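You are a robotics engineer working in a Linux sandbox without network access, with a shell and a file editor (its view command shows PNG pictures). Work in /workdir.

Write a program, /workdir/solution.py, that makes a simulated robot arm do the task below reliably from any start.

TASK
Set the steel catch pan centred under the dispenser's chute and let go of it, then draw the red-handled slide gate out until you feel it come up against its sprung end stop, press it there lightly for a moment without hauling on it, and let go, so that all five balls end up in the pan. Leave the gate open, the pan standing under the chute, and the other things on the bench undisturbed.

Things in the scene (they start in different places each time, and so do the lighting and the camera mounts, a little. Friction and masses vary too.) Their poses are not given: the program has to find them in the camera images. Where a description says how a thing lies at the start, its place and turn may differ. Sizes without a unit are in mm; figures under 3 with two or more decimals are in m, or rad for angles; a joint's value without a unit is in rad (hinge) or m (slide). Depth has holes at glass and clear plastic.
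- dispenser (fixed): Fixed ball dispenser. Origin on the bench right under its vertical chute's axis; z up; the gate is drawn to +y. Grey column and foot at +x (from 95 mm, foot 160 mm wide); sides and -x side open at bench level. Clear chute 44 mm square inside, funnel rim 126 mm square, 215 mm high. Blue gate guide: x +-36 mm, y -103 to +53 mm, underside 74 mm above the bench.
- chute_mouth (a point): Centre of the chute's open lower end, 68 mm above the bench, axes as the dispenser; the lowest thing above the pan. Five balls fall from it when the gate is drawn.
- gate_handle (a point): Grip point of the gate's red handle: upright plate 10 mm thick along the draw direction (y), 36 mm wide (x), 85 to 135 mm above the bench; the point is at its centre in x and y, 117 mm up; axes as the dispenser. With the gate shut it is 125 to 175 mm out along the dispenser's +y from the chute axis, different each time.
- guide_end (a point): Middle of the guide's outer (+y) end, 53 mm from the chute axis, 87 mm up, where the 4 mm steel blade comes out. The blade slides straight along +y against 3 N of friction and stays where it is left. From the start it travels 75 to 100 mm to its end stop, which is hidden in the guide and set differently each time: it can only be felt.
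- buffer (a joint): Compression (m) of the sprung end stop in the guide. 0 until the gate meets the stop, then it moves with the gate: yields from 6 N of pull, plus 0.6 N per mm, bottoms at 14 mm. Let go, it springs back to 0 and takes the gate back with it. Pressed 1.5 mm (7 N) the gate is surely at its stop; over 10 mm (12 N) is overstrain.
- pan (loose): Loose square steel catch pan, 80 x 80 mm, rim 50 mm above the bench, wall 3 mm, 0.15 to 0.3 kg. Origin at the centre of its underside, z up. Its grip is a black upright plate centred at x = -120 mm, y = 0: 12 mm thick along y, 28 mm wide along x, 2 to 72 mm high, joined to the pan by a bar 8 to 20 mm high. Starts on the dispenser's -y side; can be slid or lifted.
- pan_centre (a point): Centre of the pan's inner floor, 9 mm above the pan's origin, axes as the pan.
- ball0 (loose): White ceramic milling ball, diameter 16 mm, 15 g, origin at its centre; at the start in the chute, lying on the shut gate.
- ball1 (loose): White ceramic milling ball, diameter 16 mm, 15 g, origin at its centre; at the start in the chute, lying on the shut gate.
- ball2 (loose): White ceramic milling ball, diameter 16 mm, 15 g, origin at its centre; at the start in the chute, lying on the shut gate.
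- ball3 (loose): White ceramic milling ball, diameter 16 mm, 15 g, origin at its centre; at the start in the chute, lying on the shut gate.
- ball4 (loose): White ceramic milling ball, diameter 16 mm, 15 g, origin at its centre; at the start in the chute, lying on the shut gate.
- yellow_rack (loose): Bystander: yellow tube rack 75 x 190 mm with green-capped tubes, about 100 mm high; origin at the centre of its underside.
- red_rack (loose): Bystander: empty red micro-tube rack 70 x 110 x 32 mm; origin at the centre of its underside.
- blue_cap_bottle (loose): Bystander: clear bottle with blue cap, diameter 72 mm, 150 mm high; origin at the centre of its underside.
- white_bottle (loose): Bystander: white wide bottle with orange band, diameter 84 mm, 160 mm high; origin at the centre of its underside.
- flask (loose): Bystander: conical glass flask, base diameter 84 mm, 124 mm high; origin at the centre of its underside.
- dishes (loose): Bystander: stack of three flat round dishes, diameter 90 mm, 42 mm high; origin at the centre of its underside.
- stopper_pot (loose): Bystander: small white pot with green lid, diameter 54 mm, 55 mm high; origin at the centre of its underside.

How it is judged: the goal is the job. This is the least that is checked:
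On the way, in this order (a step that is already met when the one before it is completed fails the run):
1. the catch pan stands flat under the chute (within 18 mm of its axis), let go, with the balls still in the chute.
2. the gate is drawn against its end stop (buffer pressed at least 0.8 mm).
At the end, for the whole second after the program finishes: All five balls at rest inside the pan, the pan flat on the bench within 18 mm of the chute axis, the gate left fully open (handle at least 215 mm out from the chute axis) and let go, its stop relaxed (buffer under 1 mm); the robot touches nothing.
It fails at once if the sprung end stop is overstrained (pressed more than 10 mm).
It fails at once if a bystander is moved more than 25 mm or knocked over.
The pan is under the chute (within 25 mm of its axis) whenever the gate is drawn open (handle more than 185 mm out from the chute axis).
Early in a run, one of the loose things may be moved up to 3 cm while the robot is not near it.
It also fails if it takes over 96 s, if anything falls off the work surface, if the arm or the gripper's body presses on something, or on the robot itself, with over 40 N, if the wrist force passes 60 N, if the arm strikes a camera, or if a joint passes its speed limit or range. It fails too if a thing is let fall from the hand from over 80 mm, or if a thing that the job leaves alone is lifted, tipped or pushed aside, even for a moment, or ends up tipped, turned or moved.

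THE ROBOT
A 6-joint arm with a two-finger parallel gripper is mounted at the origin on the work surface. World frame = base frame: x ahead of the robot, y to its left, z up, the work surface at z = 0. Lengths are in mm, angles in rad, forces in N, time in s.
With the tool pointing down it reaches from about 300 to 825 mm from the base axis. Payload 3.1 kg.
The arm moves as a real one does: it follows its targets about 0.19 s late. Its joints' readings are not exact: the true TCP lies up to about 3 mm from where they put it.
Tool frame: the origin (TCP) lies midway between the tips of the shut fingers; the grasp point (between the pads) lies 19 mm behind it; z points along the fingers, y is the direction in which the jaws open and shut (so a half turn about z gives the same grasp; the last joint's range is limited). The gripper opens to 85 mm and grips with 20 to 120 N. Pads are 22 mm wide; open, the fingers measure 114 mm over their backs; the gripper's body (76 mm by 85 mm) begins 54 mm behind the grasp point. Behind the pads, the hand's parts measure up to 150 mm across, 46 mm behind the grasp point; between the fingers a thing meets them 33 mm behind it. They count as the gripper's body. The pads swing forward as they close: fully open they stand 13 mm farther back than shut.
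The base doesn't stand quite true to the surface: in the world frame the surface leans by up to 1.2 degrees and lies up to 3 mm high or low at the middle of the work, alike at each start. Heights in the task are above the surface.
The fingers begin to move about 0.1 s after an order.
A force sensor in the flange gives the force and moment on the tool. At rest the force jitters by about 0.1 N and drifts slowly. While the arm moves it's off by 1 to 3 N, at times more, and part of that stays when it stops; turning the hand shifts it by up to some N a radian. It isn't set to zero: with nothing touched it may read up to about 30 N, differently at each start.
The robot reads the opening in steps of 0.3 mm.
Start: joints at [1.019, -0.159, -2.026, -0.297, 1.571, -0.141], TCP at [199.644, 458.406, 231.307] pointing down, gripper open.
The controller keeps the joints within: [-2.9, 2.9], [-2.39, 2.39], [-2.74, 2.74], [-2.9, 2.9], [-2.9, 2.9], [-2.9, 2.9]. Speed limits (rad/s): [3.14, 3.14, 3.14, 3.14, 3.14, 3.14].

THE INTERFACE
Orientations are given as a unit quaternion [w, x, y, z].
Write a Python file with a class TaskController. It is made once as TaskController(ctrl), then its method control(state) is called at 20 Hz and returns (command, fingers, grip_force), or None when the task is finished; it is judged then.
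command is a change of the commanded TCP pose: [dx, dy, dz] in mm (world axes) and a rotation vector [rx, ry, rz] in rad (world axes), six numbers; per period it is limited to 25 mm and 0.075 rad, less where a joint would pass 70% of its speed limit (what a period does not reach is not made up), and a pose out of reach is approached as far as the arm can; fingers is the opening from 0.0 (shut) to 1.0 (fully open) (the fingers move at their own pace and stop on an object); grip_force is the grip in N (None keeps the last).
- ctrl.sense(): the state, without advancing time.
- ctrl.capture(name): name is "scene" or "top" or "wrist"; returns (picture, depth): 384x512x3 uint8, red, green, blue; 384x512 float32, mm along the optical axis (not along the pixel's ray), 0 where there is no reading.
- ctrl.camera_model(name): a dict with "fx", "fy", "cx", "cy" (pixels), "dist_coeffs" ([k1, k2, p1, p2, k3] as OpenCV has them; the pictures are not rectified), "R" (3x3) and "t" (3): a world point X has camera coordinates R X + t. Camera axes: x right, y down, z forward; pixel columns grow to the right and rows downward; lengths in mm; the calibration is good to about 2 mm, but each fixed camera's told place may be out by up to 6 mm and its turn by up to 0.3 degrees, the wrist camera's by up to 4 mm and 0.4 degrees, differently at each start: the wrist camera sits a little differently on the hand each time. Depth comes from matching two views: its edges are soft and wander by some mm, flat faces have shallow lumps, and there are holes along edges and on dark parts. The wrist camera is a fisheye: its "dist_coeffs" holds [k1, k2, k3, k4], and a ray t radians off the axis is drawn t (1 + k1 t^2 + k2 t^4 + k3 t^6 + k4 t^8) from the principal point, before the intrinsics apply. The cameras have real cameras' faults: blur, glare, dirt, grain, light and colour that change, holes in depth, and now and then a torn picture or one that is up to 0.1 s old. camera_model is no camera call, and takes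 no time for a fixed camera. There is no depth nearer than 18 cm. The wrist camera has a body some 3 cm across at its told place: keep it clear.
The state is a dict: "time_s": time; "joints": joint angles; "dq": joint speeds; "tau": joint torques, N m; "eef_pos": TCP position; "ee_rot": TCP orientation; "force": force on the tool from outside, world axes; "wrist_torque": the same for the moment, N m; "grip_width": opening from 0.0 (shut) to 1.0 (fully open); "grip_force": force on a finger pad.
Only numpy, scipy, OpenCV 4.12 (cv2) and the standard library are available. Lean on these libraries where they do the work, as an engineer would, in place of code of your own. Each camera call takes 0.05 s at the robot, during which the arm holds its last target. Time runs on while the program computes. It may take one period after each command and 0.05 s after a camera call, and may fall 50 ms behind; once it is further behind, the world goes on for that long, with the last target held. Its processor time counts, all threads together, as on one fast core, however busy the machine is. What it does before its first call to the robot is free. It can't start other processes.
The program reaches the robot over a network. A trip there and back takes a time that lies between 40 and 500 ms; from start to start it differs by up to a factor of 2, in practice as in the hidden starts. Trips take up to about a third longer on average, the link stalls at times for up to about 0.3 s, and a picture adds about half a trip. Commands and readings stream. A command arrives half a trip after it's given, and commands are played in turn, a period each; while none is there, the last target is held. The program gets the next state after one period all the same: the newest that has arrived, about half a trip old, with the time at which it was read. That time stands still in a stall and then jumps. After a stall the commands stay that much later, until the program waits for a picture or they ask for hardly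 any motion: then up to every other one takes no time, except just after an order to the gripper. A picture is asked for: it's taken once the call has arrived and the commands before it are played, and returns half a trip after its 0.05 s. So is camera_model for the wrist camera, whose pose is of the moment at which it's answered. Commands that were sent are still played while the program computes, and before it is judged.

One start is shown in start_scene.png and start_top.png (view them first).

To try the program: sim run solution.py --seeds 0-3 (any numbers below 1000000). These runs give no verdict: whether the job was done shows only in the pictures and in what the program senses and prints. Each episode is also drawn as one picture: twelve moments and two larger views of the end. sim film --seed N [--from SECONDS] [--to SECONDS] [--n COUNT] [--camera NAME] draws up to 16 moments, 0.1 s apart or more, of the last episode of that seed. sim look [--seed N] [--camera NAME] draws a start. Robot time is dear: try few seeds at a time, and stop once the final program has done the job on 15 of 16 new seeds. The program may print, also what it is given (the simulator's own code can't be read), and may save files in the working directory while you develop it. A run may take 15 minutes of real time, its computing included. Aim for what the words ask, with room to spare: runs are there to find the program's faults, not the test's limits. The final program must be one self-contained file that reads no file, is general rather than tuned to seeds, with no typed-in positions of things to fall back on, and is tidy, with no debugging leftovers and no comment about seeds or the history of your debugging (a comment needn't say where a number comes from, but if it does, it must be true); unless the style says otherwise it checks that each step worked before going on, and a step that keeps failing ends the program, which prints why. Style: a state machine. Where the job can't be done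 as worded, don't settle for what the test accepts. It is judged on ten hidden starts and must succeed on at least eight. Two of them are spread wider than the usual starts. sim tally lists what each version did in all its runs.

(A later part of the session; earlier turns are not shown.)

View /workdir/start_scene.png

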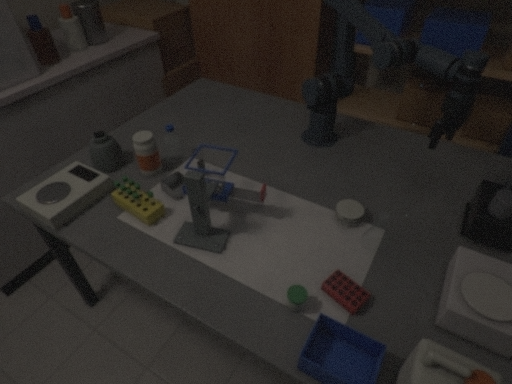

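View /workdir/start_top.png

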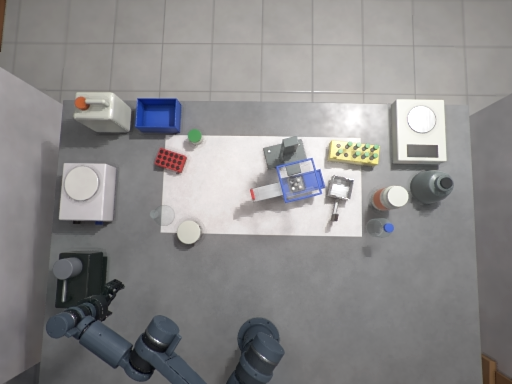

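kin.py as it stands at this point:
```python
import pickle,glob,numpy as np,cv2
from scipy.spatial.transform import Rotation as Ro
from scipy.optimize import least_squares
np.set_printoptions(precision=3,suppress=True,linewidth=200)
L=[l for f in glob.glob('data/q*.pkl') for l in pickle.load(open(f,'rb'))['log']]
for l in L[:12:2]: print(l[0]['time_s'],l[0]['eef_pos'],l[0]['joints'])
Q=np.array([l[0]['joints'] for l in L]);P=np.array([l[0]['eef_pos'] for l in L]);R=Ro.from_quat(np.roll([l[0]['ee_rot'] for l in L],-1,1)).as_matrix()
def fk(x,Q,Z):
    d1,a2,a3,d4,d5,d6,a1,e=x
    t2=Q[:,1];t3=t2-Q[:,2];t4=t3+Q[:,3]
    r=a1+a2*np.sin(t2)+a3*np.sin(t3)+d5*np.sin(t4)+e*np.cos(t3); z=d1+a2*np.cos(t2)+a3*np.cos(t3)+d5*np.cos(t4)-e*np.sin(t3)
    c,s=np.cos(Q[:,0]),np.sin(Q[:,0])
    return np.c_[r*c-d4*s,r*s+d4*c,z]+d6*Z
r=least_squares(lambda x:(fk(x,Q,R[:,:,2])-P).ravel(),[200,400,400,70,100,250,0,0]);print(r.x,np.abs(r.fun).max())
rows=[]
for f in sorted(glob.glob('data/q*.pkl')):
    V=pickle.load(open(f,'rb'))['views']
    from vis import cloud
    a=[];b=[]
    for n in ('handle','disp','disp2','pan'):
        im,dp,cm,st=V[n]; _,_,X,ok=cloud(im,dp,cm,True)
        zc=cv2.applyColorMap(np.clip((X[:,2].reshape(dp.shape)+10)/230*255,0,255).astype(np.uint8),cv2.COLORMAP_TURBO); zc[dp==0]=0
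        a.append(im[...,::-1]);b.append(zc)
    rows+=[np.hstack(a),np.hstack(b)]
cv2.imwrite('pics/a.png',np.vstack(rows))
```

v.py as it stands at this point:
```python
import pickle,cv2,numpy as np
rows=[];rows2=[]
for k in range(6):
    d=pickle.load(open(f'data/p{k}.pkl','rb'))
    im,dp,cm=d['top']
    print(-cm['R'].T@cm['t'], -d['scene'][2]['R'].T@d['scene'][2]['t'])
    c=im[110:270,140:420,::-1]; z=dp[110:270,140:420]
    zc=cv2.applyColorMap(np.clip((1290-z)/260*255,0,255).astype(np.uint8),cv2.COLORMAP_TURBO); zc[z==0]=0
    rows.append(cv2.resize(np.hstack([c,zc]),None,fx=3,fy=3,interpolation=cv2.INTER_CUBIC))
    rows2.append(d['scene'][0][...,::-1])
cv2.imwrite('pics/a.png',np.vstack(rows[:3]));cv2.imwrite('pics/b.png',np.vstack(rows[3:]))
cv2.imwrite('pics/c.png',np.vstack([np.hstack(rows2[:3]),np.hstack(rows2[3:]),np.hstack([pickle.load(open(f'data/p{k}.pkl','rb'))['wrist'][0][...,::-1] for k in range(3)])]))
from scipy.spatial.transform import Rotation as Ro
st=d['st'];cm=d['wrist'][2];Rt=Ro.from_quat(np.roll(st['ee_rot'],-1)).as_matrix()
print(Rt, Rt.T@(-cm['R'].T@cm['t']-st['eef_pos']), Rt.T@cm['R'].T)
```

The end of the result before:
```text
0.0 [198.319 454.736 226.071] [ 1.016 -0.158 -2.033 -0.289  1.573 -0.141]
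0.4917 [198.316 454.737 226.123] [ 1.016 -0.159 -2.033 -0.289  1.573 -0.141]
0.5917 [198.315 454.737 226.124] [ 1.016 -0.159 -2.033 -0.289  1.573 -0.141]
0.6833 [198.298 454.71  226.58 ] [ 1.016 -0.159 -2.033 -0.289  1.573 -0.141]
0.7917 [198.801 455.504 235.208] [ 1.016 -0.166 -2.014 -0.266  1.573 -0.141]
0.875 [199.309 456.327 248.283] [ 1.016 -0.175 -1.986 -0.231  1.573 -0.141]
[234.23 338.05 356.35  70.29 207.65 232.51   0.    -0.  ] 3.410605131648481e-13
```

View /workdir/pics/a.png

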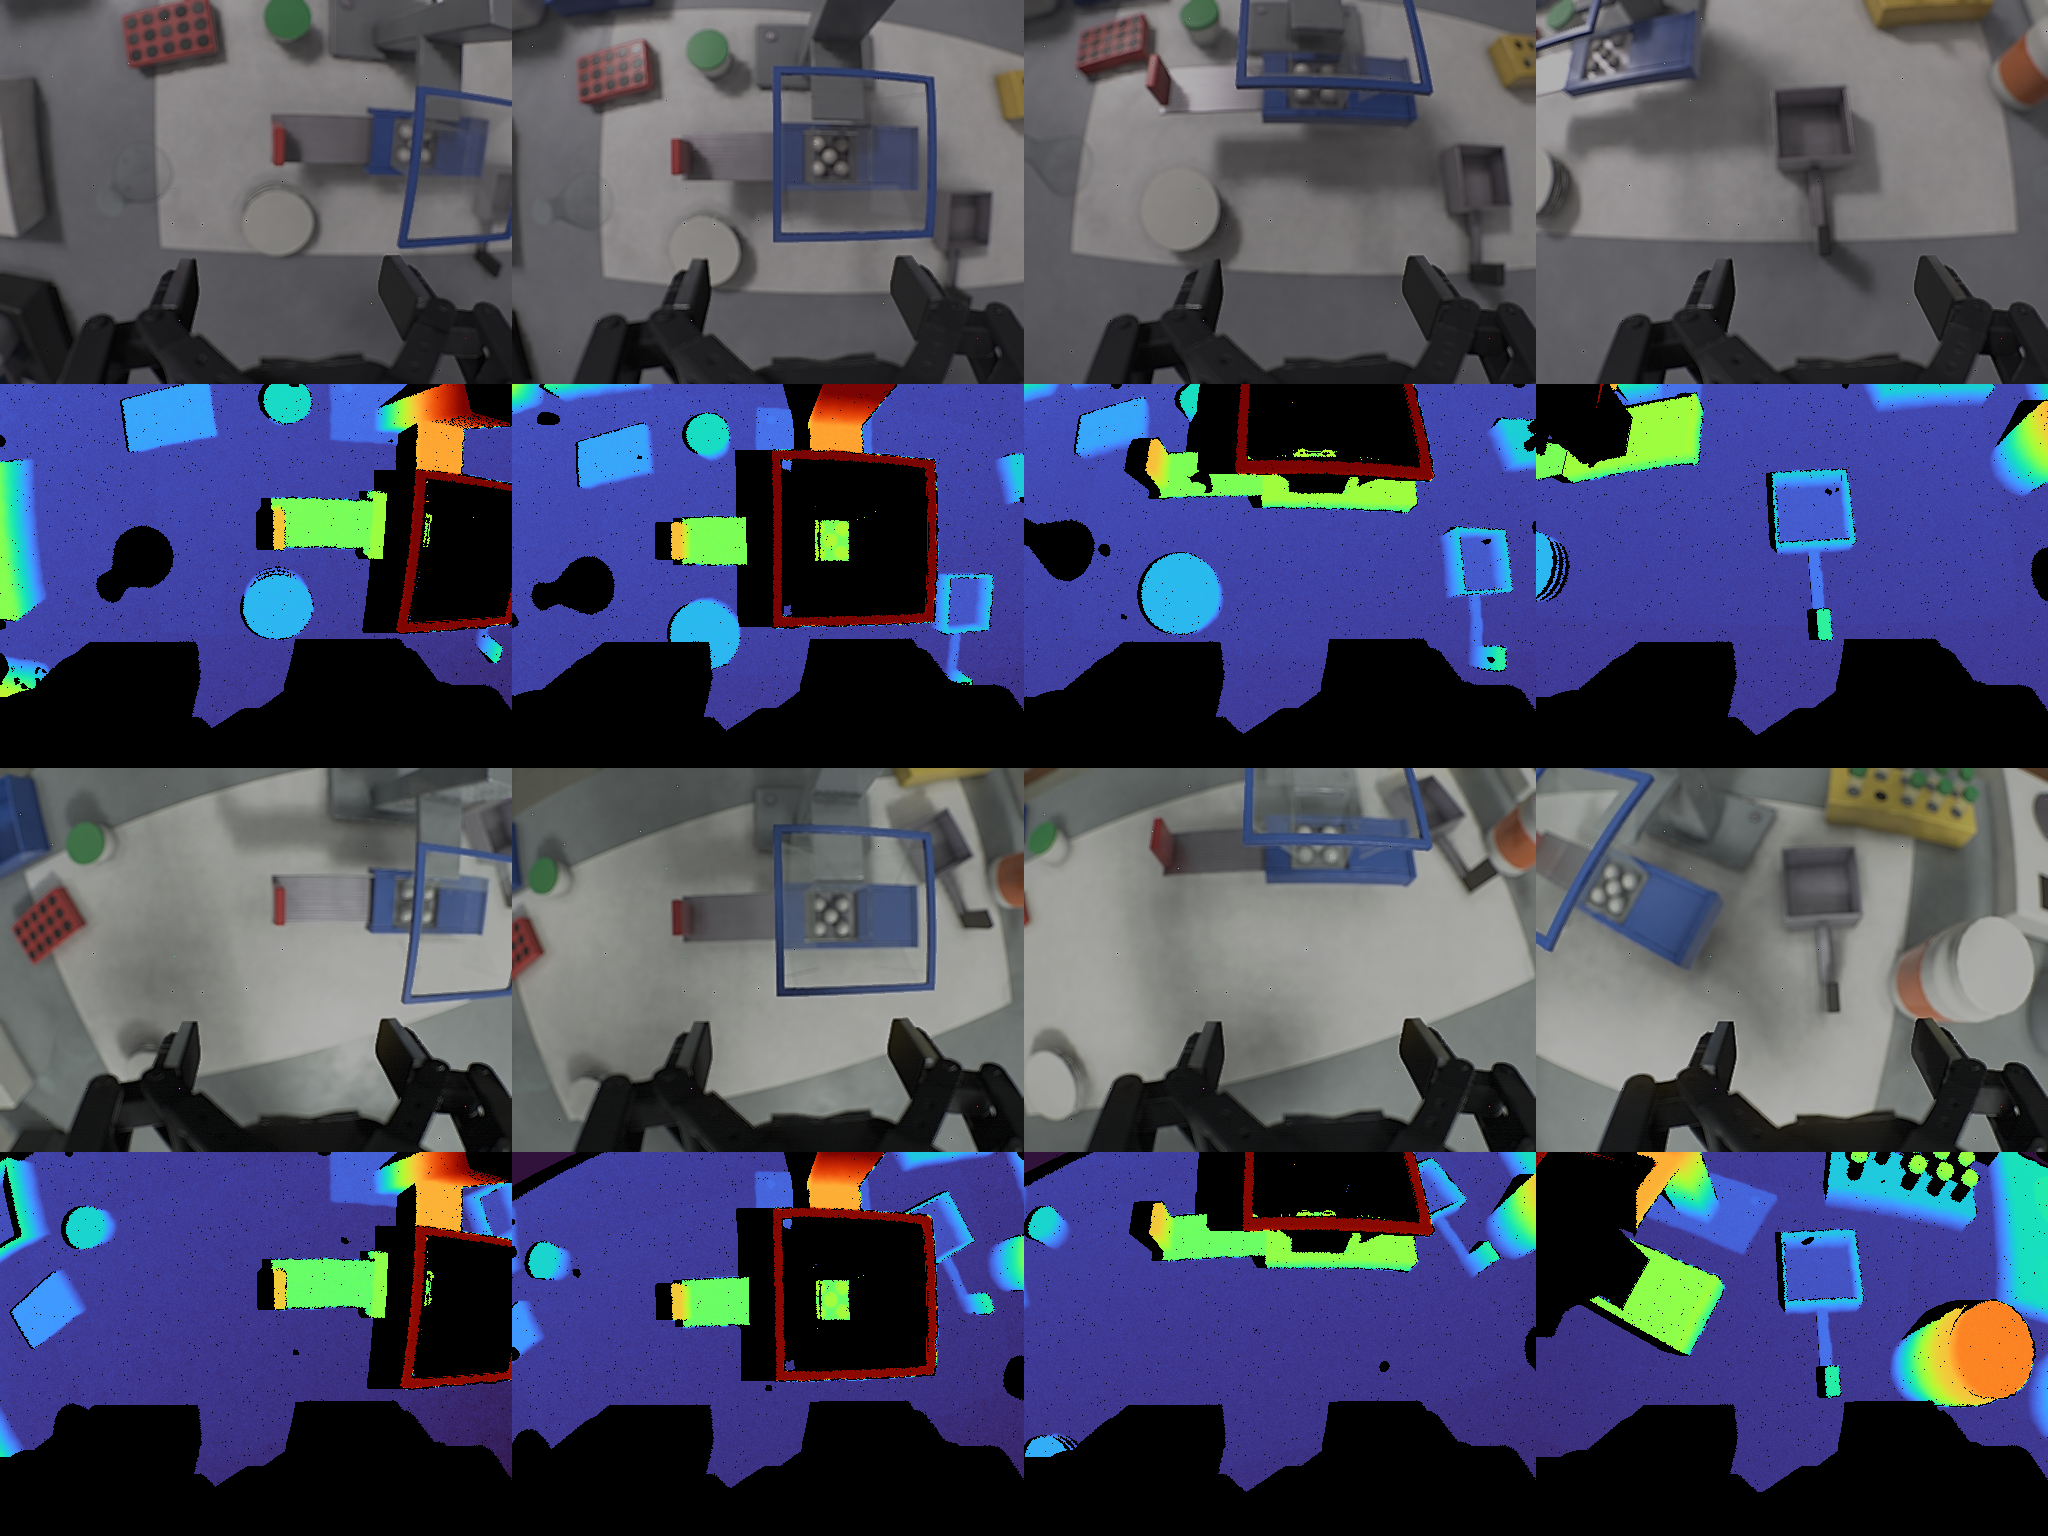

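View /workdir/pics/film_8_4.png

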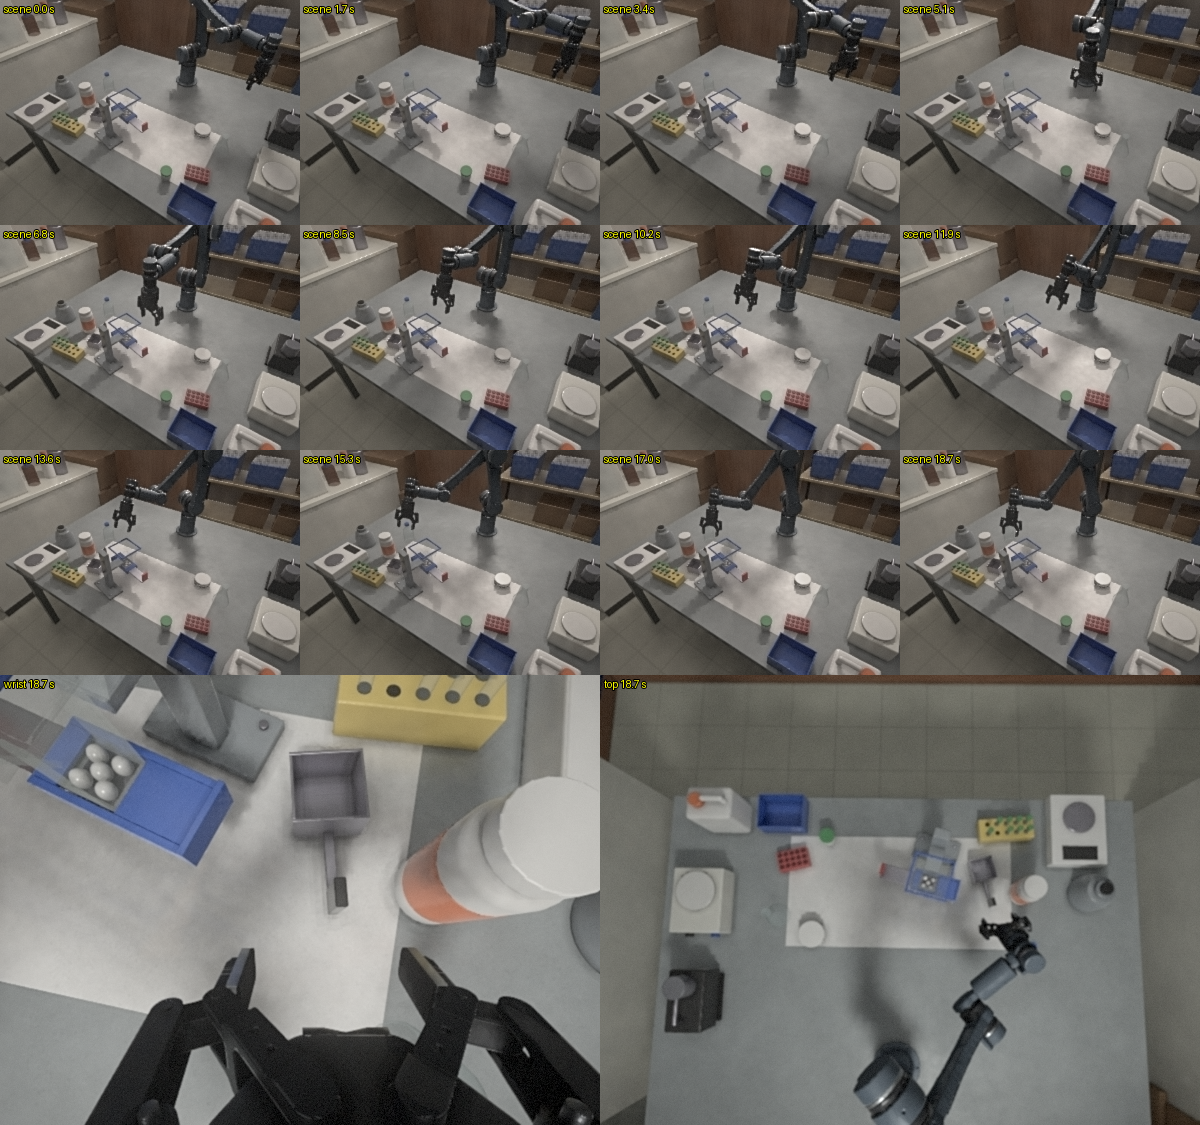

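```bash
cd /workdir; cat > solution.py <<'E'
"""Set the catch pan under the dispenser's chute, then draw the gate to its sprung stop.

A state machine: each state is a generator that yields one robot command per period and
returns the name of the next state. Lengths are in mm. Things are located in the bench
frame (the world frame levelled to the measured surface), as poses (x, y, yaw).
"""
import itertools
from collections import Counter

import cv2
import numpy as np
from scipy.optimize import least_squares
from scipy.spatial.transform import Rotation

PERIOD = 0.05
MAX_TRIES = 3
TRAVEL_Z = 290.0            # fingertips clear everything on the bench
FULL_OPENING = 85.0
BUMP_FORCE = 20.0           # a change of force that stops an ordinary move

RIM_Z, RIM_HALF = 215.0, 63.0
PAN_WALL = 38.5             # pan centre to the middle of a wall
GRIP_X, GRIP_WIDTH = -120.0, 28.0
GRIP_TIP_Z = 31.0           # fingertips above the bar, palm above the plate
GRIP_OPENING = 48.0
CARRY_LIFT = 7.0            # the pan's rim passes 11 mm under the chute
CENTRED = 5.0               # the pan is set again if it is farther from the chute axis
CENTRED_LIMIT = 10.0        # what is accepted after the last try

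HANDLE_TIP_Z = 101.0
HANDLE_THICKNESS = 10.0
HANDLE_OPENING = 36.0
GATE_OPEN = 215.0
FREE_TRAVEL = 55.0          # drawn briskly: the stop is at least 75 mm out
MAX_TRAVEL = 112.0
CREEP_SPEED = 4.0
STOP_FORCE = 3.0            # rise over the sliding force that marks the stop
PRESS_DEPTH = 4.0

# Search templates, as rows (x0, x1, y0, y1, weight); later rows overwrite earlier ones.
RIM_TEMPLATE = [(-85, 85, -85, 85, -0.3), (-67, 67, -67, 67, 1), (-56, 56, -56, 56, -0.5)]
PAN_TEMPLATE = [(-150, -40, -24, 24, -0.5), (-58, 58, -58, 58, -0.5), (-44, 44, -44, 44, 1),
                (-33, 33, -33, 33, -0.5), (-106, -40, -6, 6, 0.7), (-134, -106, -8, 8, 2)]

# Boxes as (low corner, high corner): the hand in the tool frame, the dispenser in its own.
HAND_BOXES = np.array([
    [(-12, -39, -50), (12, 39, 0)],          # fingers
    [(-20, -70, -95), (20, 70, -45)],        # linkage
    [(-38, -43, -270), (38, 43, -73)],       # body and wrist
    [(38, -36, -165), (104, 10, -122)],      # camera on its mount
], float)
DISPENSER_BOXES = np.array([
    [(-36, -103, 74), (36, 53, 100)],        # guide
    [(-25, 53, 85), (25, 180, 135)],         # blade and handle
    [(-45, -45, 100), (45, 45, 170)],        # chute
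    [(-66, -66, 170), (66, 66, 218)],        # funnel
    [(45, -30, 0), (150, 30, 260)],          # bracket and column
], float)


class Failure(Exception):
    """A step failed in a way that trying again would not mend."""


# ---------------------------------------------------------------- geometry

def turn(yaw):
    return Rotation.from_euler("z", yaw)


def place(pose, point):
    """Bench coordinates of points given in a thing's frame."""
    return turn(pose[2]).apply(point) + [pose[0], pose[1], 0.0]


def local(pose, points):
    """Coordinates in a thing's frame of points given in the bench frame."""
    return (np.asarray(points) - [pose[0], pose[1], 0.0]) @ turn(pose[2]).as_matrix()


def relative(frame, pose):
    return np.r_[local(frame, [pose[0], pose[1], 0.0])[:2], pose[2] - frame[2]]


def compose(frame, pose):
    return np.r_[place(frame, [pose[0], pose[1], 0.0])[:2], pose[2] + frame[2]]


def hand_pose(pose, point, yaw=0.0, lean=0.0):
    """TCP at a point of a thing's frame, camera towards `yaw`, leaning away from the camera."""
    return place(pose, point), Rotation.from_euler("ZYX", [pose[2] + yaw, -lean, np.pi])


def beyond(values, half_width):
    """Signed excess of values over the interval +-half_width."""
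    return values - np.clip(values, -half_width, half_width)


# ---------------------------------------------------------------- vision

def point_cloud(picture, depth, model, fisheye):
    """World points and colours of the pixels that have depth."""
    rows, cols = np.nonzero(depth > 0)
    if len(rows) == 0:
        return np.zeros((0, 3)), np.zeros((0, 3))
    pixels = np.c_[cols, rows].astype(np.float32).reshape(-1, 1, 2)
    matrix = np.array([[model["fx"], 0, model["cx"]], [0, model["fy"], model["cy"]], [0, 0, 1.0]])
    undistort = cv2.fisheye.undistortPoints if fisheye else cv2.undistortPoints
    rays = undistort(pixels, matrix, np.asarray(model["dist_coeffs"], float)).reshape(-1, 2)
    in_camera = np.c_[rays, np.ones(len(rays))] * depth[rows, cols, None]
    return (in_camera - model["t"]) @ model["R"], picture[rows, cols].astype(float)


def fit_surface(points):
    """Coefficients (a, b, c) of the bench, z = a x + b y + c, or None if it is not seen."""
    x, y, z = points.T
    low = points[(abs(z) < 25) & (x > 200) & (x < 800) & (abs(y) < 500)][::11]
    if len(low) < 300:
        return None
    design = np.c_[low[:, :2], np.ones(len(low))]
    return least_squares(lambda c: design @ c - low[:, 2], np.zeros(3), jac=lambda c: design.copy(),
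                         loss="cauchy", f_scale=2.0, x_scale="jac").x


def between(points, low, high):
    return points[(points[:, 2] > low) & (points[:, 2] < high)]


def match(points, template, low, high, yaws, cell=4.0):
    """Best (score, pose) of a template on the points' plan view, within a rectangle."""
    radius = int(np.abs(np.array(template)[:, :4]).max() * 1.2 / cell) + 1
    origin = np.asarray(low) - radius * cell
    size = np.ceil((np.asarray(high) - low) / cell).astype(int) + 2 * radius
    counts = np.histogramdd(points[:, :2], size, np.c_[origin, origin + size * cell])[0]
    plan = (counts > 0).astype(np.float32)
    dx, dy = np.mgrid[-radius:radius + 1, -radius:radius + 1] * cell
    best = (-np.inf, None)
    for yaw in yaws:
        x, y = dx * np.cos(yaw) + dy * np.sin(yaw), dy * np.cos(yaw) - dx * np.sin(yaw)
        kernel = np.zeros(dx.shape, np.float32)
        for x0, x1, y0, y1, weight in template:
            kernel[(x >= x0) & (x <= x1) & (y >= y0) & (y <= y1)] = weight
        scores = cv2.matchTemplate(plan, kernel, cv2.TM_CCORR) / kernel[kernel > 0].sum()
        index = np.unravel_index(scores.argmax(), scores.shape)
        if scores[index] > best[0]:
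            best = (scores[index], np.r_[low + (np.array(index) + 0.5) * cell, yaw])
    return best


def match_near(points, template, guess, reach):
    yaws = guess[2] + np.radians(np.arange(-24, 25, 3))
    return match(points, template, guess[:2] - reach, guess[:2] + reach, yaws)[1]


def off_square(points, half_width):
    return np.abs(points[:, :2]).max(axis=1) - half_width


def fit_dispenser(points, guess):
    """The dispenser's pose from its square funnel rim, or None."""
    rim = between(points, RIM_Z - 9, RIM_Z + 9)
    pose = match_near(rim, RIM_TEMPLATE, guess, 30.0)
    rim = rim[abs(off_square(local(pose, rim), RIM_HALF)) < 10]
    if len(rim) < 800:
        return None
    fit = least_squares(lambda p: off_square(local(p, rim), RIM_HALF), pose,
                        loss="soft_l1", f_scale=3.0, x_scale=[1, 1, 0.01])
    return fit.x if np.median(abs(fit.fun)) < 3.0 else None


def find_handle(points, colours, dispenser):
    """(x, y) of the red handle's top face in the dispenser's frame, or None."""
    x, y, z = local(dispenser, points).T
    red = colours[:, 0] > 1.2 * colours[:, 1:].max(axis=1)
    top = red & (abs(x) < 30) & (y > 100) & (y < 310) & (z > 128) & (z < 145)
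    if top.sum() < 60:
        return None
    return np.percentile(np.c_[x, y][top], [5, 95], axis=0).mean(axis=0)


def fit_pan(points, guess):
    """The pan's pose from its walls, bar and grip, or None."""
    pose = guess
    near = points[np.linalg.norm(points[:, :2] - guess[:2], axis=1) < 160]
    for margin in (12.0, 6.0):
        own = local(pose, near)
        x, y, z = own.T
        walls = near[(z > 30) & (z < 56) & (abs(off_square(own, PAN_WALL)) < margin)]
        bar = near[(z > 15) & (z < 26) & (x > -100) & (x < -52) & (abs(y) < 6 + margin)]
        grip = near[(z > 60) & (z < 80) & (abs(x - GRIP_X) < 14 + margin) & (abs(y) < 6 + margin)]
        if len(walls) < 120 or len(bar) + len(grip) < 80:
            return None

        def residuals(p):
            plate = local(p, grip)
            return np.r_[off_square(local(p, walls), PAN_WALL), beyond(local(p, bar)[:, 1], 3.0),
                         beyond(plate[:, 0] - GRIP_X, 11.0), beyond(plate[:, 1], 3.0)]

        fit = least_squares(residuals, pose, loss="soft_l1", f_scale=2.0, x_scale=[1, 1, 0.01])
        pose = fit.x
    return pose if np.median(abs(fit.fun[:len(walls)])) < 2.5 else None


def find_pan(points, guess):
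    """Search for the pan around where it was last seen; it may have been moved since."""
    return fit_pan(points, match_near(between(points, 15, 80), PAN_TEMPLATE, guess, 50.0))


def balls_in_chute(points, dispenser):
    inside = between(local(dispenser, points), 75, 130)
    return np.count_nonzero(off_square(inside, 16.0) < 0) > 80


# ---------------------------------------------------------------- grasp planning

def standing_things(points, colours):
    """Points on whatever stands on the bench, with the clear bottle added under its blue cap."""
    height = points[:, 2]
    caps = points[(height > 140) & (height < 165) & (colours[:, 2] > 1.4 * colours[:, 0])]
    angles = np.linspace(0, 2 * np.pi, 12, endpoint=False)
    shoulder = np.c_[22 * np.cos(angles), 22 * np.sin(angles), np.full(12, -25.0)]
    return np.vstack([between(points, 25, 250), (caps[:, None] + shoulder).reshape(-1, 3)])


def obstacles_around(things, pan, dispenser, cell=8.0):
    """Sample points of everything but the pan that the hand could meet on its way."""
    x, y, _ = local(pan, things).T
    on_pan = ((abs(x) < 55) & (abs(y) < 55)) | ((x > -150) & (x < 0) & (abs(y) < 22))
    things = things[~(on_pan & (things[:, 2] < 85)) & (np.hypot(x - GRIP_X, y) < 200)]
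    cells, counts = np.unique(np.round(things / cell), axis=0, return_counts=True)
    tops = cells[counts > 1] * cell
    samples = [tops, tops[tops[:, 2] > 100] - [0, 0, 50]]
    for low, high in DISPENSER_BOXES:
        axes = [np.linspace(a, b, int((b - a) / 20) + 2) for a, b in zip(low, high)]
        samples.append(place(dispenser, np.array(list(itertools.product(*axes)))))
    return np.vstack(samples)


def clearance(hand, obstacles):
    position, rotation = hand
    points = ((obstacles - position) @ rotation.as_matrix())[:, None]
    gaps = np.maximum(np.maximum(HAND_BOXES[:, 0] - points, points - HAND_BOXES[:, 1]), 0)
    return np.sqrt((gaps ** 2).sum(axis=2).min())


def pan_route(pan, dispenser):
    """Pan poses that lead under the chute: square up clear of the column, then pass in."""
    x, y, _ = relative(dispenser, pan)
    return [compose(dispenser, [min(x, -10.0), y, 0.0]), dispenser]


def grip_pose(pan, grasp, lift=0.0, shift=(0.0, 0.0)):
    return hand_pose(pan, [GRIP_X + shift[0], shift[1], GRIP_TIP_Z + lift], *grasp)


def choose_grasp(pan, dispenser, obstacles):
    """The (yaw, lean) of the hand on the pan's grip that leaves the most room, and that room.

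    The jaws close across the plate's width. That puts the wrist camera to one side; facing
    forward it would strike the funnel.
    """
    corner = pan_route(pan, dispenser)[0]
    stops = [(pan, lift) for lift in (0, 40, 80, 120, 160)]
    stops += [(pan + share * (corner - pan), CARRY_LIFT) for share in (0.33, 0.67, 1.0)]
    room = {}
    for grasp in itertools.product((np.pi / 2, -np.pi / 2), np.radians([0, 10, 20, -10])):
        room[grasp] = min(clearance(grip_pose(p, grasp, lift), obstacles) for p, lift in stops)
    grasp = max(room, key=lambda g: min(room[g], 35.0) - 20.0 * abs(g[1]))
    return grasp, room[grasp]


# ---------------------------------------------------------------- controller

class TaskController:
    def __init__(self, ctrl):
        self.ctrl = ctrl
        self.state = None
        self.bench_rotation, self.bench_origin = Rotation.identity(), np.zeros(3)
        self.target = None                      # commanded TCP pose, bench frame
        self.opening, self.grip_force = FULL_OPENING, 40.0
        self.dispenser = self.pan = self.handle = self.things = self.grasp = None
        self.failures = Counter()
        self.machine = self.run()

    def control(self, state):
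        self.state = state
        return next(self.machine, None)

    def run(self):
        name = "survey"
        try:
            while name != "done":
                self.report(name)
                name = yield from getattr(self, name)()
        except Failure as failure:
            self.report(f"giving up in {name}: {failure}")
        else:
            self.report("done")

    def report(self, text):
        print(f"{self.state['time_s']:5.1f} s  {text}")

    def retry(self, name, why):
        """Go to a state again, unless the same thing has gone wrong too often."""
        self.failures[why] += 1
        if self.failures[why] >= MAX_TRIES:
            raise Failure(why)
        self.report(why)
        return name

    # ------------------------------------------------------------ sensing

    def tcp(self):
        to_bench = self.bench_rotation.inv()
        return (to_bench.apply(self.state["eef_pos"] - self.bench_origin),
                to_bench * Rotation.from_quat(np.roll(self.state["ee_rot"], -1)))

    def force(self):
        return self.bench_rotation.inv().apply(self.state["force"])

    def width(self):
        return self.state["grip_width"] * FULL_OPENING

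    def capture(self, camera):
        picture, depth = self.ctrl.capture(camera)
        return point_cloud(picture, depth, self.ctrl.camera_model(camera), camera == "wrist")

    def in_bench_frame(self, points):
        """World points in the bench frame, their heights taken from the surface seen with them."""
        surface = fit_surface(points)
        levelled = (points - self.bench_origin) @ self.bench_rotation.as_matrix()
        if surface is not None:
            levelled[:, 2] = points[:, 2] - points[:, :2] @ surface[:2] - surface[2]
        return levelled

    def look(self):
        points, colours = self.capture("wrist")
        return self.in_bench_frame(points), colours

    # ------------------------------------------------------------ motion

    def command(self, position=None, rotation=None):
        """The command that takes the target to a new pose."""
        old_position, old_rotation = self.target
        self.target = (old_position if position is None else position,
                       old_rotation if rotation is None else rotation)
        step = [self.target[0] - old_position, (self.target[1] * old_rotation.inv()).as_rotvec()]
        return self.bench_rotation.apply(step).ravel(), self.opening / FULL_OPENING, self.grip_force

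    def wait(self, seconds):
        for _ in range(round(seconds / PERIOD)):
            yield self.command()

    def glide(self, position, rotation, speed):
        """Commands for a straight move with smooth ends."""
        start, start_rotation = self.target
        swing = (rotation * start_rotation.inv()).as_rotvec()
        seconds = max(np.linalg.norm(position - start) / speed, np.linalg.norm(swing) / 0.8, 0.3)
        for share in (1 - np.cos(np.linspace(0, np.pi, int(seconds / PERIOD) + 2)[1:])) / 2:
            yield self.command(start + share * (position - start),
                               Rotation.from_rotvec(share * swing) * start_rotation)

    def settle(self):
        """Wait for the arm to stop at its target; returns whether it got there."""
        for _ in range(round(2.5 / PERIOD)):
            yield self.command()
            position, rotation = self.tcp()
            if (np.linalg.norm(position - self.target[0]) < 0.8
                    and (rotation * self.target[1].inv()).magnitude() < 0.005
                    and np.abs(self.state["dq"]).max() < 0.01):
                return True
        return False

    def move(self, *poses, speed=220.0):
        """Pass through the poses and stop at the last; ends the job on a bump or out of reach."""
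        resting = self.force()
        for pose in poses:
            for command in self.glide(*pose, speed):
                yield command
                if np.linalg.norm(self.force() - resting) > BUMP_FORCE:
                    yield from self.glide(*self.tcp(), 200.0)
                    raise Failure("the hand ran into something")
        if not (yield from self.settle()):
            self.target = self.tcp()
            yield from self.glide(*poses[-1], 60.0)
            yield from self.settle()
            if np.linalg.norm(self.tcp()[0] - poses[-1][0]) > 4.0:
                raise Failure("the arm cannot reach its target")

    def overhead(self):
        """The pose straight above the present one, at travelling height."""
        return np.r_[self.target[0][:2], TRAVEL_Z], self.target[1]

    def fingers(self, opening, grip_force=None):
        """Order the fingers and wait until they have moved and come to rest."""
        self.opening, self.grip_force = opening, grip_force or self.grip_force
        readings = [(self.state["time_s"], self.width())]
        for _ in range(round(3.0 / PERIOD)):
            yield self.command()
            now, width = self.state["time_s"], self.width()
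            readings.append((now, width))
            earlier = [w for t, w in readings if t <= now - 0.25]
            if earlier and abs(width - earlier[-1]) < 0.4 and abs(width - readings[0][1]) > 2.0:
                return

    # ------------------------------------------------------------ states

    def survey(self):
        """Find the bench, the dispenser and the pan roughly, from the top camera."""
        points, colours = self.capture("top")
        surface = fit_surface(points)
        if surface is None:
            return self.retry("survey", "the top camera does not see the bench")
        self.bench_rotation = Rotation.from_rotvec([surface[1], -surface[0], 0.0])
        self.bench_origin = np.array([0.0, 0.0, surface[2]])
        points = self.in_bench_frame(points)
        reach = np.array([300.0, -500.0]), np.array([850.0, 400.0])
        rim_score, self.dispenser = match(between(points, 175, 235), RIM_TEMPLATE, *reach,
                                          np.radians(np.arange(-45, 45, 3)))
        pan_score, self.pan = match(between(points, 14, 80), PAN_TEMPLATE, *reach,
                                    np.radians(np.arange(-75, 76, 3)))
        if rim_score < 0.15 or pan_score < 0.25:
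            return self.retry("survey", "the top camera does not find the dispenser and the pan")
        self.things = standing_things(points, colours)
        yield from self.rise_from_start()
        return "locate_dispenser"

    def rise_from_start(self):
        """Rise, and adopt the resting pose as the target: the first reading differs from it."""
        self.target = self.tcp()
        yield from self.glide(*self.overhead(), 150.0)
        for _ in range(round(3.0 / PERIOD)):
            yield self.command()
            if self.tcp()[0][2] > TRAVEL_Z - 15 and np.abs(self.state["dq"]).max() < 0.004:
                break
        self.target = self.tcp()

    def view_over_chute(self):
        return hand_pose(self.dispenser, [-50.0, 45.0, TRAVEL_Z])

    def locate_dispenser(self):
        yield from self.move(self.view_over_chute())
        points, colours = self.look()
        dispenser = fit_dispenser(points, self.dispenser)
        handle = None if dispenser is None else find_handle(points, colours, dispenser)
        if handle is None:
            return self.retry("locate_dispenser", "the funnel rim and the handle are not seen")
        # The handle lies on the dispenser's y axis, and gives its turn better than the rim.
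        self.dispenser = dispenser - [0.0, 0.0, 0.7 * np.arctan2(*handle)]
        self.handle = np.hypot(*handle)
        return "locate_pan"

    def locate_pan(self):
        yield from self.move(hand_pose(self.pan, [-90.0, -15.0, TRAVEL_Z - 20]))
        points, colours = self.look()
        pan = find_pan(points, self.pan)
        if pan is None:
            return self.retry("locate_pan", "the pan is not seen")
        bystanders = self.things[self.things[:, 2] > 85]
        things = np.vstack([bystanders, standing_things(points, colours)])
        self.pan = pan
        self.grasp, room = choose_grasp(pan, self.dispenser, obstacles_around(things, pan, self.dispenser))
        self.report(f"{room:.0f} mm of room for the hand")
        if room < 3.0:
            return self.retry("locate_pan", "there is no room for the hand at the pan's grip")
        return "reach_for_pan"

    def reach_for_pan(self):
        self.opening = GRIP_OPENING
        yield from self.move(grip_pose(self.pan, self.grasp, TRAVEL_Z - 20 - GRIP_TIP_Z),
                             grip_pose(self.pan, self.grasp, 110.0))
        seen = find_pan(self.look()[0], self.pan)
        if seen is not None and np.linalg.norm(grip_pose(seen, self.grasp)[0]
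                                               - grip_pose(self.pan, self.grasp)[0]) > 10.0:
            self.pan = seen
            yield from self.move(self.overhead())
            return self.retry("locate_pan", "the pan has moved")
        yield from self.move(grip_pose(self.pan, self.grasp), speed=70.0)
        return "grip_pan"

    def grip_pan(self):
        yield from self.fingers(0.0, 60.0)
        if abs(self.width() - GRIP_WIDTH) < 4.0:
            return "carry_pan"
        yield from self.fingers(GRIP_OPENING)
        if self.pan_is_at_chute():
            raise Failure("the fingers missed the pan's grip under the dispenser")
        yield from self.move(self.overhead(), speed=120.0)
        return self.retry("locate_pan", "the fingers missed the pan's grip")

    def pan_is_at_chute(self):
        return np.linalg.norm(self.pan[:2] - self.dispenser[:2]) < 40.0

    def carry_pan(self):
        route = [self.pan] + ([self.dispenser] if self.pan_is_at_chute()
                              else pan_route(self.pan, self.dispenser))
        yield from self.move(*[grip_pose(p, self.grasp, CARRY_LIFT) for p in route], speed=90.0)
        if abs(self.width() - GRIP_WIDTH) > 4.0:
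            raise Failure("the pan slipped out of the fingers")
        self.pan = self.dispenser
        return "set_pan_down"

    def set_pan_down(self):
        """Lower until the bench takes the pan, let go, and leave sideways, clear of the funnel."""
        carrying = self.force()[2]
        for lift in np.arange(CARRY_LIFT, -3.0, -4.0 * PERIOD):
            yield self.command(*grip_pose(self.pan, self.grasp, lift))
            if self.force()[2] - carrying > 5.0:
                yield self.command(self.tcp()[0])
                break
        yield from self.fingers(GRIP_OPENING)
        if self.width() < GRIP_WIDTH + 8.0:
            raise Failure("the fingers did not let go of the pan")
        yield from self.move(*self.exit_route(), speed=150.0)
        return "check_pan"

    def exit_route(self):
        return [grip_pose(self.pan, self.grasp, lift, shift) for lift, shift in
                ((22.0, (0.0, -30.0)), (60.0, (-40.0, -30.0)), (TRAVEL_Z - 50, (-40.0, -30.0)))]

    def check_pan(self):
        """Measure the pan against the funnel rim in one picture, so that camera errors cancel."""
        yield from self.move(hand_pose(self.dispenser, [-145.0, -10.0, TRAVEL_Z - 20], lean=0.44))
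        points, _ = self.look()
        dispenser = fit_dispenser(points, self.dispenser)
        pan = None if dispenser is None else fit_pan(points, dispenser)
        if pan is None:
            return self.retry("check_pan", "the pan is not seen under the chute")
        offset = relative(dispenser, pan)
        miss = np.linalg.norm(offset[:2])
        self.report(f"the pan stands {miss:.1f} mm from the chute axis")
        why = "the pan is off centre"
        if miss < (CENTRED_LIMIT if self.failures[why] else CENTRED):
            return "grip_handle"
        self.correction = offset
        return self.retry("recentre_pan", why)

    def recentre_pan(self):
        """Take the pan where it was left, and aim again by what the check measured."""
        route = self.exit_route()[::-1]
        yield from self.move(route[0])
        yield from self.move(*route[1:], grip_pose(self.pan, self.grasp), speed=120.0)
        self.dispenser = compose(self.pan, np.r_[-self.correction[:2], 0.0])
        return "grip_pan"

    def handle_pose(self, x, y, z=HANDLE_TIP_Z):
        return hand_pose(self.dispenser, [x, y, z])

    def grip_handle(self):
        """Come down well clear of the funnel, then slip the fingers over the handle from the side."""
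        self.opening = HANDLE_OPENING
        out, at = max(self.handle + 2.0, 160.0), self.handle + 2.0
        yield from self.move(self.handle_pose(-42.0, out, TRAVEL_Z - 20), self.handle_pose(-42.0, out))
        yield from self.move(self.handle_pose(-42.0, at), self.handle_pose(0.0, at), speed=60.0)
        yield from self.fingers(0.0, 20.0)
        if abs(self.width() - HANDLE_THICKNESS) > 4.0:
            raise Failure("the fingers missed the handle")
        return "draw_gate"

    def draw_gate(self):
        axis = turn(self.dispenser[2]).apply([0.0, 1.0, 0.0])
        start = self.target[0]
        yield from self.glide(start + FREE_TRAVEL * axis, self.target[1], 20.0)
        trace = []
        while (self.target[0] - start) @ axis < MAX_TRAVEL:
            yield self.command(self.target[0] + CREEP_SPEED * PERIOD * axis)
            trace.append(((self.tcp()[0] - start) @ axis, -self.force() @ axis))
            travel, pull = np.array(trace).T
            behind = (travel > max(FREE_TRAVEL + 1, travel[-1] - 10)) & (travel < travel[-1] - 3)
            if behind.sum() > 5 and np.median(pull[-3:]) - np.median(pull[behind]) > STOP_FORCE:
                break
        else:
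            raise Failure("no stop")
        yield from self.wait(2.0)
        return "release_gate"

    def release_gate(self):
        yield from self.fingers(HANDLE_OPENING)
        yield from self.move(self.overhead(), speed=150.0)
        return "check_result"

    def check_result(self):
        yield from self.move(self.view_over_chute())
        points, colours = self.look()
        dispenser = fit_dispenser(points, self.dispenser)
        handle = None if dispenser is None else find_handle(points, colours, dispenser)
        if handle is None:
            return self.retry("check_result", "the open gate is not seen")
        self.report(f"the handle stands {handle[1]:.0f} mm out")
        if handle[1] < GATE_OPEN:
            raise Failure("the gate is not fully open")
        if balls_in_chute(points, dispenser):
            raise Failure("a ball is still in the chute")
        return "done"
E
cat > devtail.py <<'E'

import pickle as _pk
_Base=TaskController
class _Rec:
    def __init__(s,c): s.c=c; s.caps=[]
    def capture(s,n):
        r=s.c.capture(n); s.caps.append([n,*r,None,s.owner.cur]); return r
    def camera_model(s,n):
        m=s.c.camera_model(n); s.caps[-1][3]=m; return m
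    def sense(s): return s.c.sense()
class TaskController(_Base):
    def __init__(s,c):
        r=_Rec(c); r.owner=s; super().__init__(r); s.log=[]; s.cur=''
    def report(s,t):
        if hasattr(s,t): s.cur=t
        super().report(t)
        if t=='reach_for_pan': print('   disp',s.dispenser.round(2),'pan',s.pan.round(2),'rel',relative(s.dispenser,s.pan).round(2),'handle %.1f'%s.handle,'grasp',np.round(s.grasp,2))
    def control(s,st):
        r=super().control(st)
        if s.target is not None: s.log.append((s.cur,st,s.tcp()[0],s.target[0],s.force()))
        if r is None:
            n=f'/workdir/data/r{int(s.dispenser[0])}_{int(s.dispenser[1])}.pkl'; print(n)
            _pk.dump(dict(log=s.log,caps=s.ctrl.caps,d=s.dispenser,handle=s.handle,br=s.bench_rotation.as_quat(),bo=s.bench_origin),open(n,'wb'))
        return r
E
cat > off.py <<'E'
import pickle,glob,time
from solution import *
np.set_printoptions(precision=3,suppress=True,linewidth=200)
for f in sorted(glob.glob('data/q*.pkl')):
    D=pickle.load(open(f,'rb')); c=TaskController(None)
    tp,tc=point_cloud(*D['top'],False); tp=c.in_bench_frame(tp)
    for n,(im,dp,cm,st) in D['views'].items():
        t=time.time();P,C=point_cloud(im,dp,cm,True); s=fit_surface(P); P=c.in_bench_frame(P)
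        d=fit_dispenser(P,D['d']); p=find_pan(P,D['p'])
        print(n,'z0 %.1f'%(s@[550,0,1]),s[:2]*1e3,d,None if d is None else find_handle(P,C,d),p,balls_in_chute(P,D['d']),round(time.time()-t,2))
        if n=='disp':
            dd=d;L=local(d,P);r=between(L,206,224);r=r[abs(off_square(r,63))<10];print('  rim',np.percentile(off_square(r,0),[5,50,95]),np.median(r[:,2]),len(r), 'col',L[(L[:,0]>80)&(abs(L[:,1])<30),2].max())
        if n=='pan':
            t=time.time();ob=obstacles_around(np.vstack([between(standing_things(tp,tc),85,999),standing_things(P,C)]),p,dd);print('  ',len(ob),choose_grasp(p,dd,ob),time.time()-t)
    print(between(tp[np.linalg.norm(tp[:,:2]-dd[:2],axis=1)<190],0,400)[:,2].max())
E
python3 off.py
```

```text
handle z0 3.8 [11.361  6.887] [592.645  93.477   0.057] [  1.537 156.809] None False 0.1
disp z0 5.2 [11.013  4.707] None None [ 523.419 -124.417    0.07 ] True 0.13
Traceback (most recent call last):
  File "/workdir/off.py", line 12, in <module>
    dd=d;L=local(d,P);r=between(L,206,224);r=r[abs(off_square(r,63))<10];print('  rim',np.percentile(off_square(r,0),[5,50,95]),np.median(r[:,2]),len(r), 'col',L[(L[:,0]>80)&(abs(L[:,1])<30),2].max())
           ~~~~~^^^^^
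  File "/workdir/solution.py", line 78, in local
    return (np.asarray(points) - [pose[0], pose[1], 0.0]) @ turn(pose[2]).as_matrix()
                                  ~~~~^^^
TypeError: 'NoneType' object is not subscriptable
```

```bash
cd /workdir; cat > off2.py <<'E'
import pickle,glob,time
from solution import *
np.set_printoptions(precision=3,suppress=True,linewidth=200)
rows=[]
for f in sorted(glob.glob('data/q*.pkl')):
    D=pickle.load(open(f,'rb')); c=TaskController(None); row=[]
    for n,ref in (('disp','d'),('handle','d'),('pan','p')):
        im,dp,cm,st=D['views'][n]
        P,C=point_cloud(im,dp,cm,True); P=c.in_bench_frame(P); L=local(D[ref],P)
        img=np.zeros((700,700,3),np.uint8); o=np.argsort(L[:,2]); L=L[o];L=L[L[:,2]>12]
        col=cv2.applyColorMap(np.clip(L[:,2]/(260 if ref=='d' else 80)*255,0,255).astype(np.uint8)[:,None],cv2.COLORMAP_TURBO)[:,0]
        for p,k in zip(L,col): cv2.circle(img,(int(350-2*p[1]),int(350-2*p[0])),1,k.tolist(),-1)
        row.append(img)
        if ref=='d':
            r=between(L,200,230);r=r[abs(off_square(r,63))<14];print(np.percentile(off_square(r,0),[5,25,50,75,95]),np.percentile(r[:,2],[5,50,95]),len(r),L[:,2].max())
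    rows.append(np.hstack(row))
cv2.imwrite('pics/a.png',np.vstack(rows))
E
python3 off2.py
```

View /workdir/pics/a.png

```text
[54.01  56.284 60.369 62.939 65.266] [209.494 214.266 215.531] 5073 241.18672193282217
[55.444 59.503 62.205 65.167 66.549] [209.438 214.051 215.349] 3143 223.32467024054066
[52.133 56.311 59.75  63.188 67.04 ] [209.699 214.106 215.317] 4926 224.43070135125095
[51.385 56.973 61.59  63.67  66.367] [208.959 213.785 215.14 ] 2967 225.0348889490262
```

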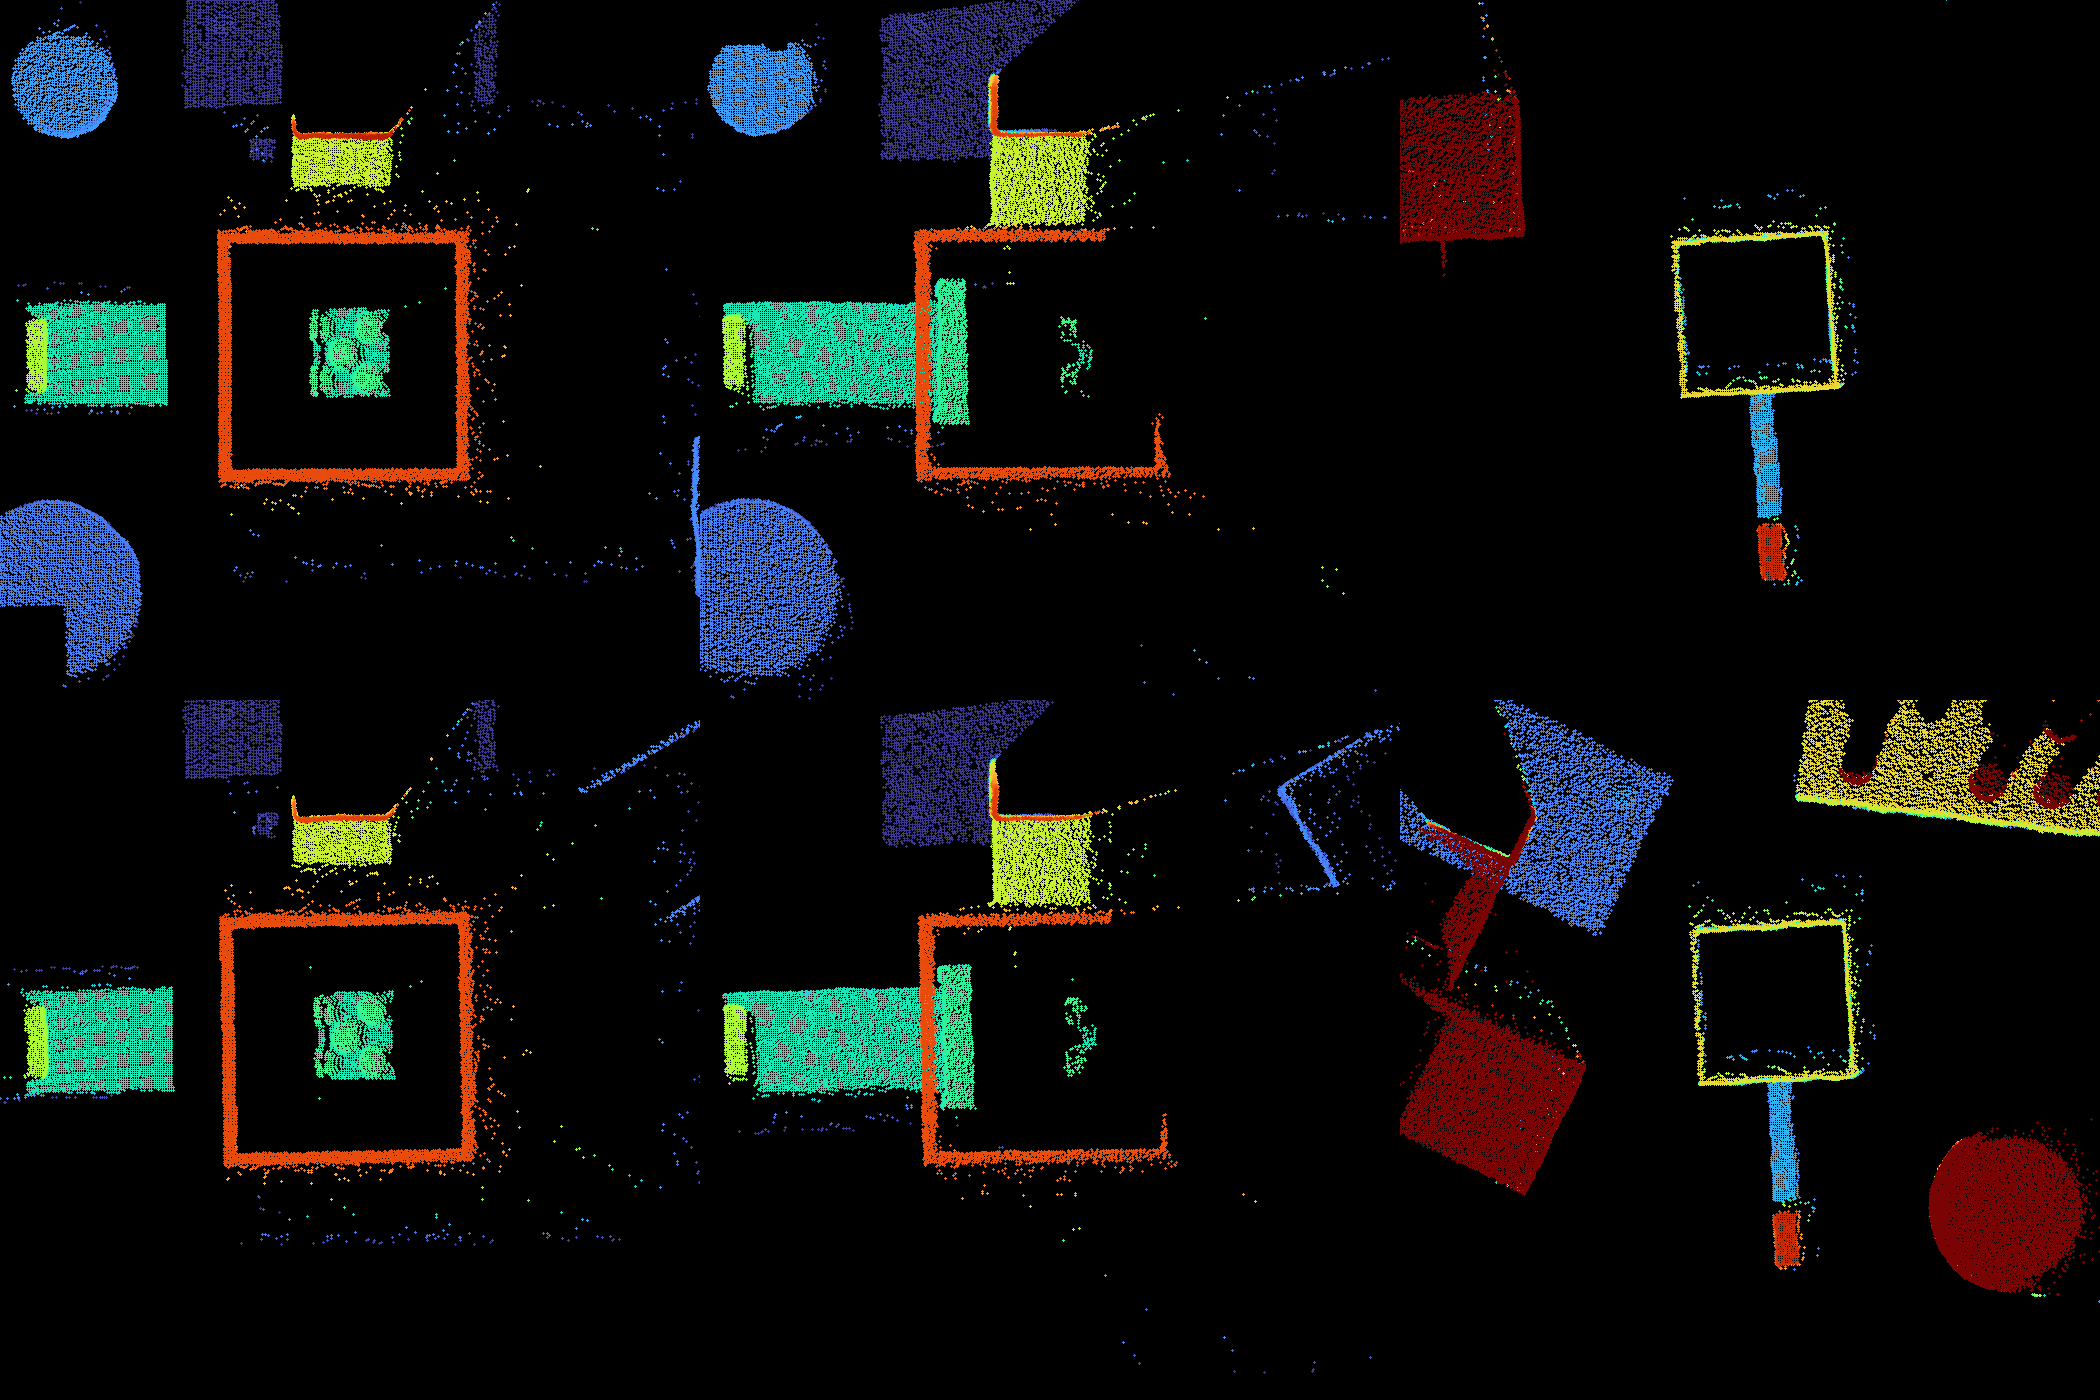

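```bash
cd /workdir; sed -i 's/^RIM_Z, RIM_HALF = 215.0, 63.0/RIM_Z, RIM_HALF = 215.0, 60.0   # funnel rim: height, and chute axis to the middle of a side/; s/(-67, 67, -67, 67, 1), (-56, 56, -56, 56, -0.5)/(-65, 65, -65, 65, 1), (-54, 54, -54, 54, -0.5)/' solution.py; python3 off.py
```

```text
handle z0 3.8 [11.361  6.887] [591.779  96.338   0.055] [  1.99  153.893] None False 0.1
disp z0 5.2 [11.013  4.707] [590.731  95.137   0.056] [  1.313 153.163] [ 523.419 -124.417    0.07 ] True 0.12
  rim [56.857 59.244 62.464] 214.2895285910131 4964 col 241.1867219328222
disp2 z0 5.8 [11.263  3.567] [588.981  95.334   0.056] [  0.453 152.927] [ 521.424 -124.756    0.061] True 0.13
pan z0 5.9 [11.867  0.47 ] None None [ 519.801 -126.636    0.067] False 0.11
   1224 ((1.5707963267948966, np.float64(0.0)), np.float64(135.54678454460742)) 0.025542259216308594
pan2 z0 5.6 [11.571  0.461] None None [ 519.659 -126.958    0.068] False 0.11
257.1735932432888
handle z0 0.5 [12.591  4.418] [620.501 -95.816  -0.244] [  1.474 155.742] None False 0.09
disp z0 1.4 [11.258  2.617] [619.91  -96.19   -0.243] [  0.46 154.98] [ 681.992 -288.194    0.264] True 0.1
  rim [56.871 59.33  62.434] 214.12916200412582 4829 col 224.43070135125095
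disp2 z0 2.1 [10.652  0.449] [619.171 -95.859  -0.243] [ -0.03  154.444] [ 681.438 -288.407    0.262] False 0.1
pan z0 0.7 [10.51  -3.059] None None [ 679.484 -290.381    0.266] False 0.09
   2440 ((1.5707963267948966, np.float64(0.0)), np.float64(30.725845878004762)) 0.05034208297729492
pan2 z0 0.4 [10.256 -3.141] None None [ 679.145 -289.938    0.264] False 0.09
253.29062465859533
```

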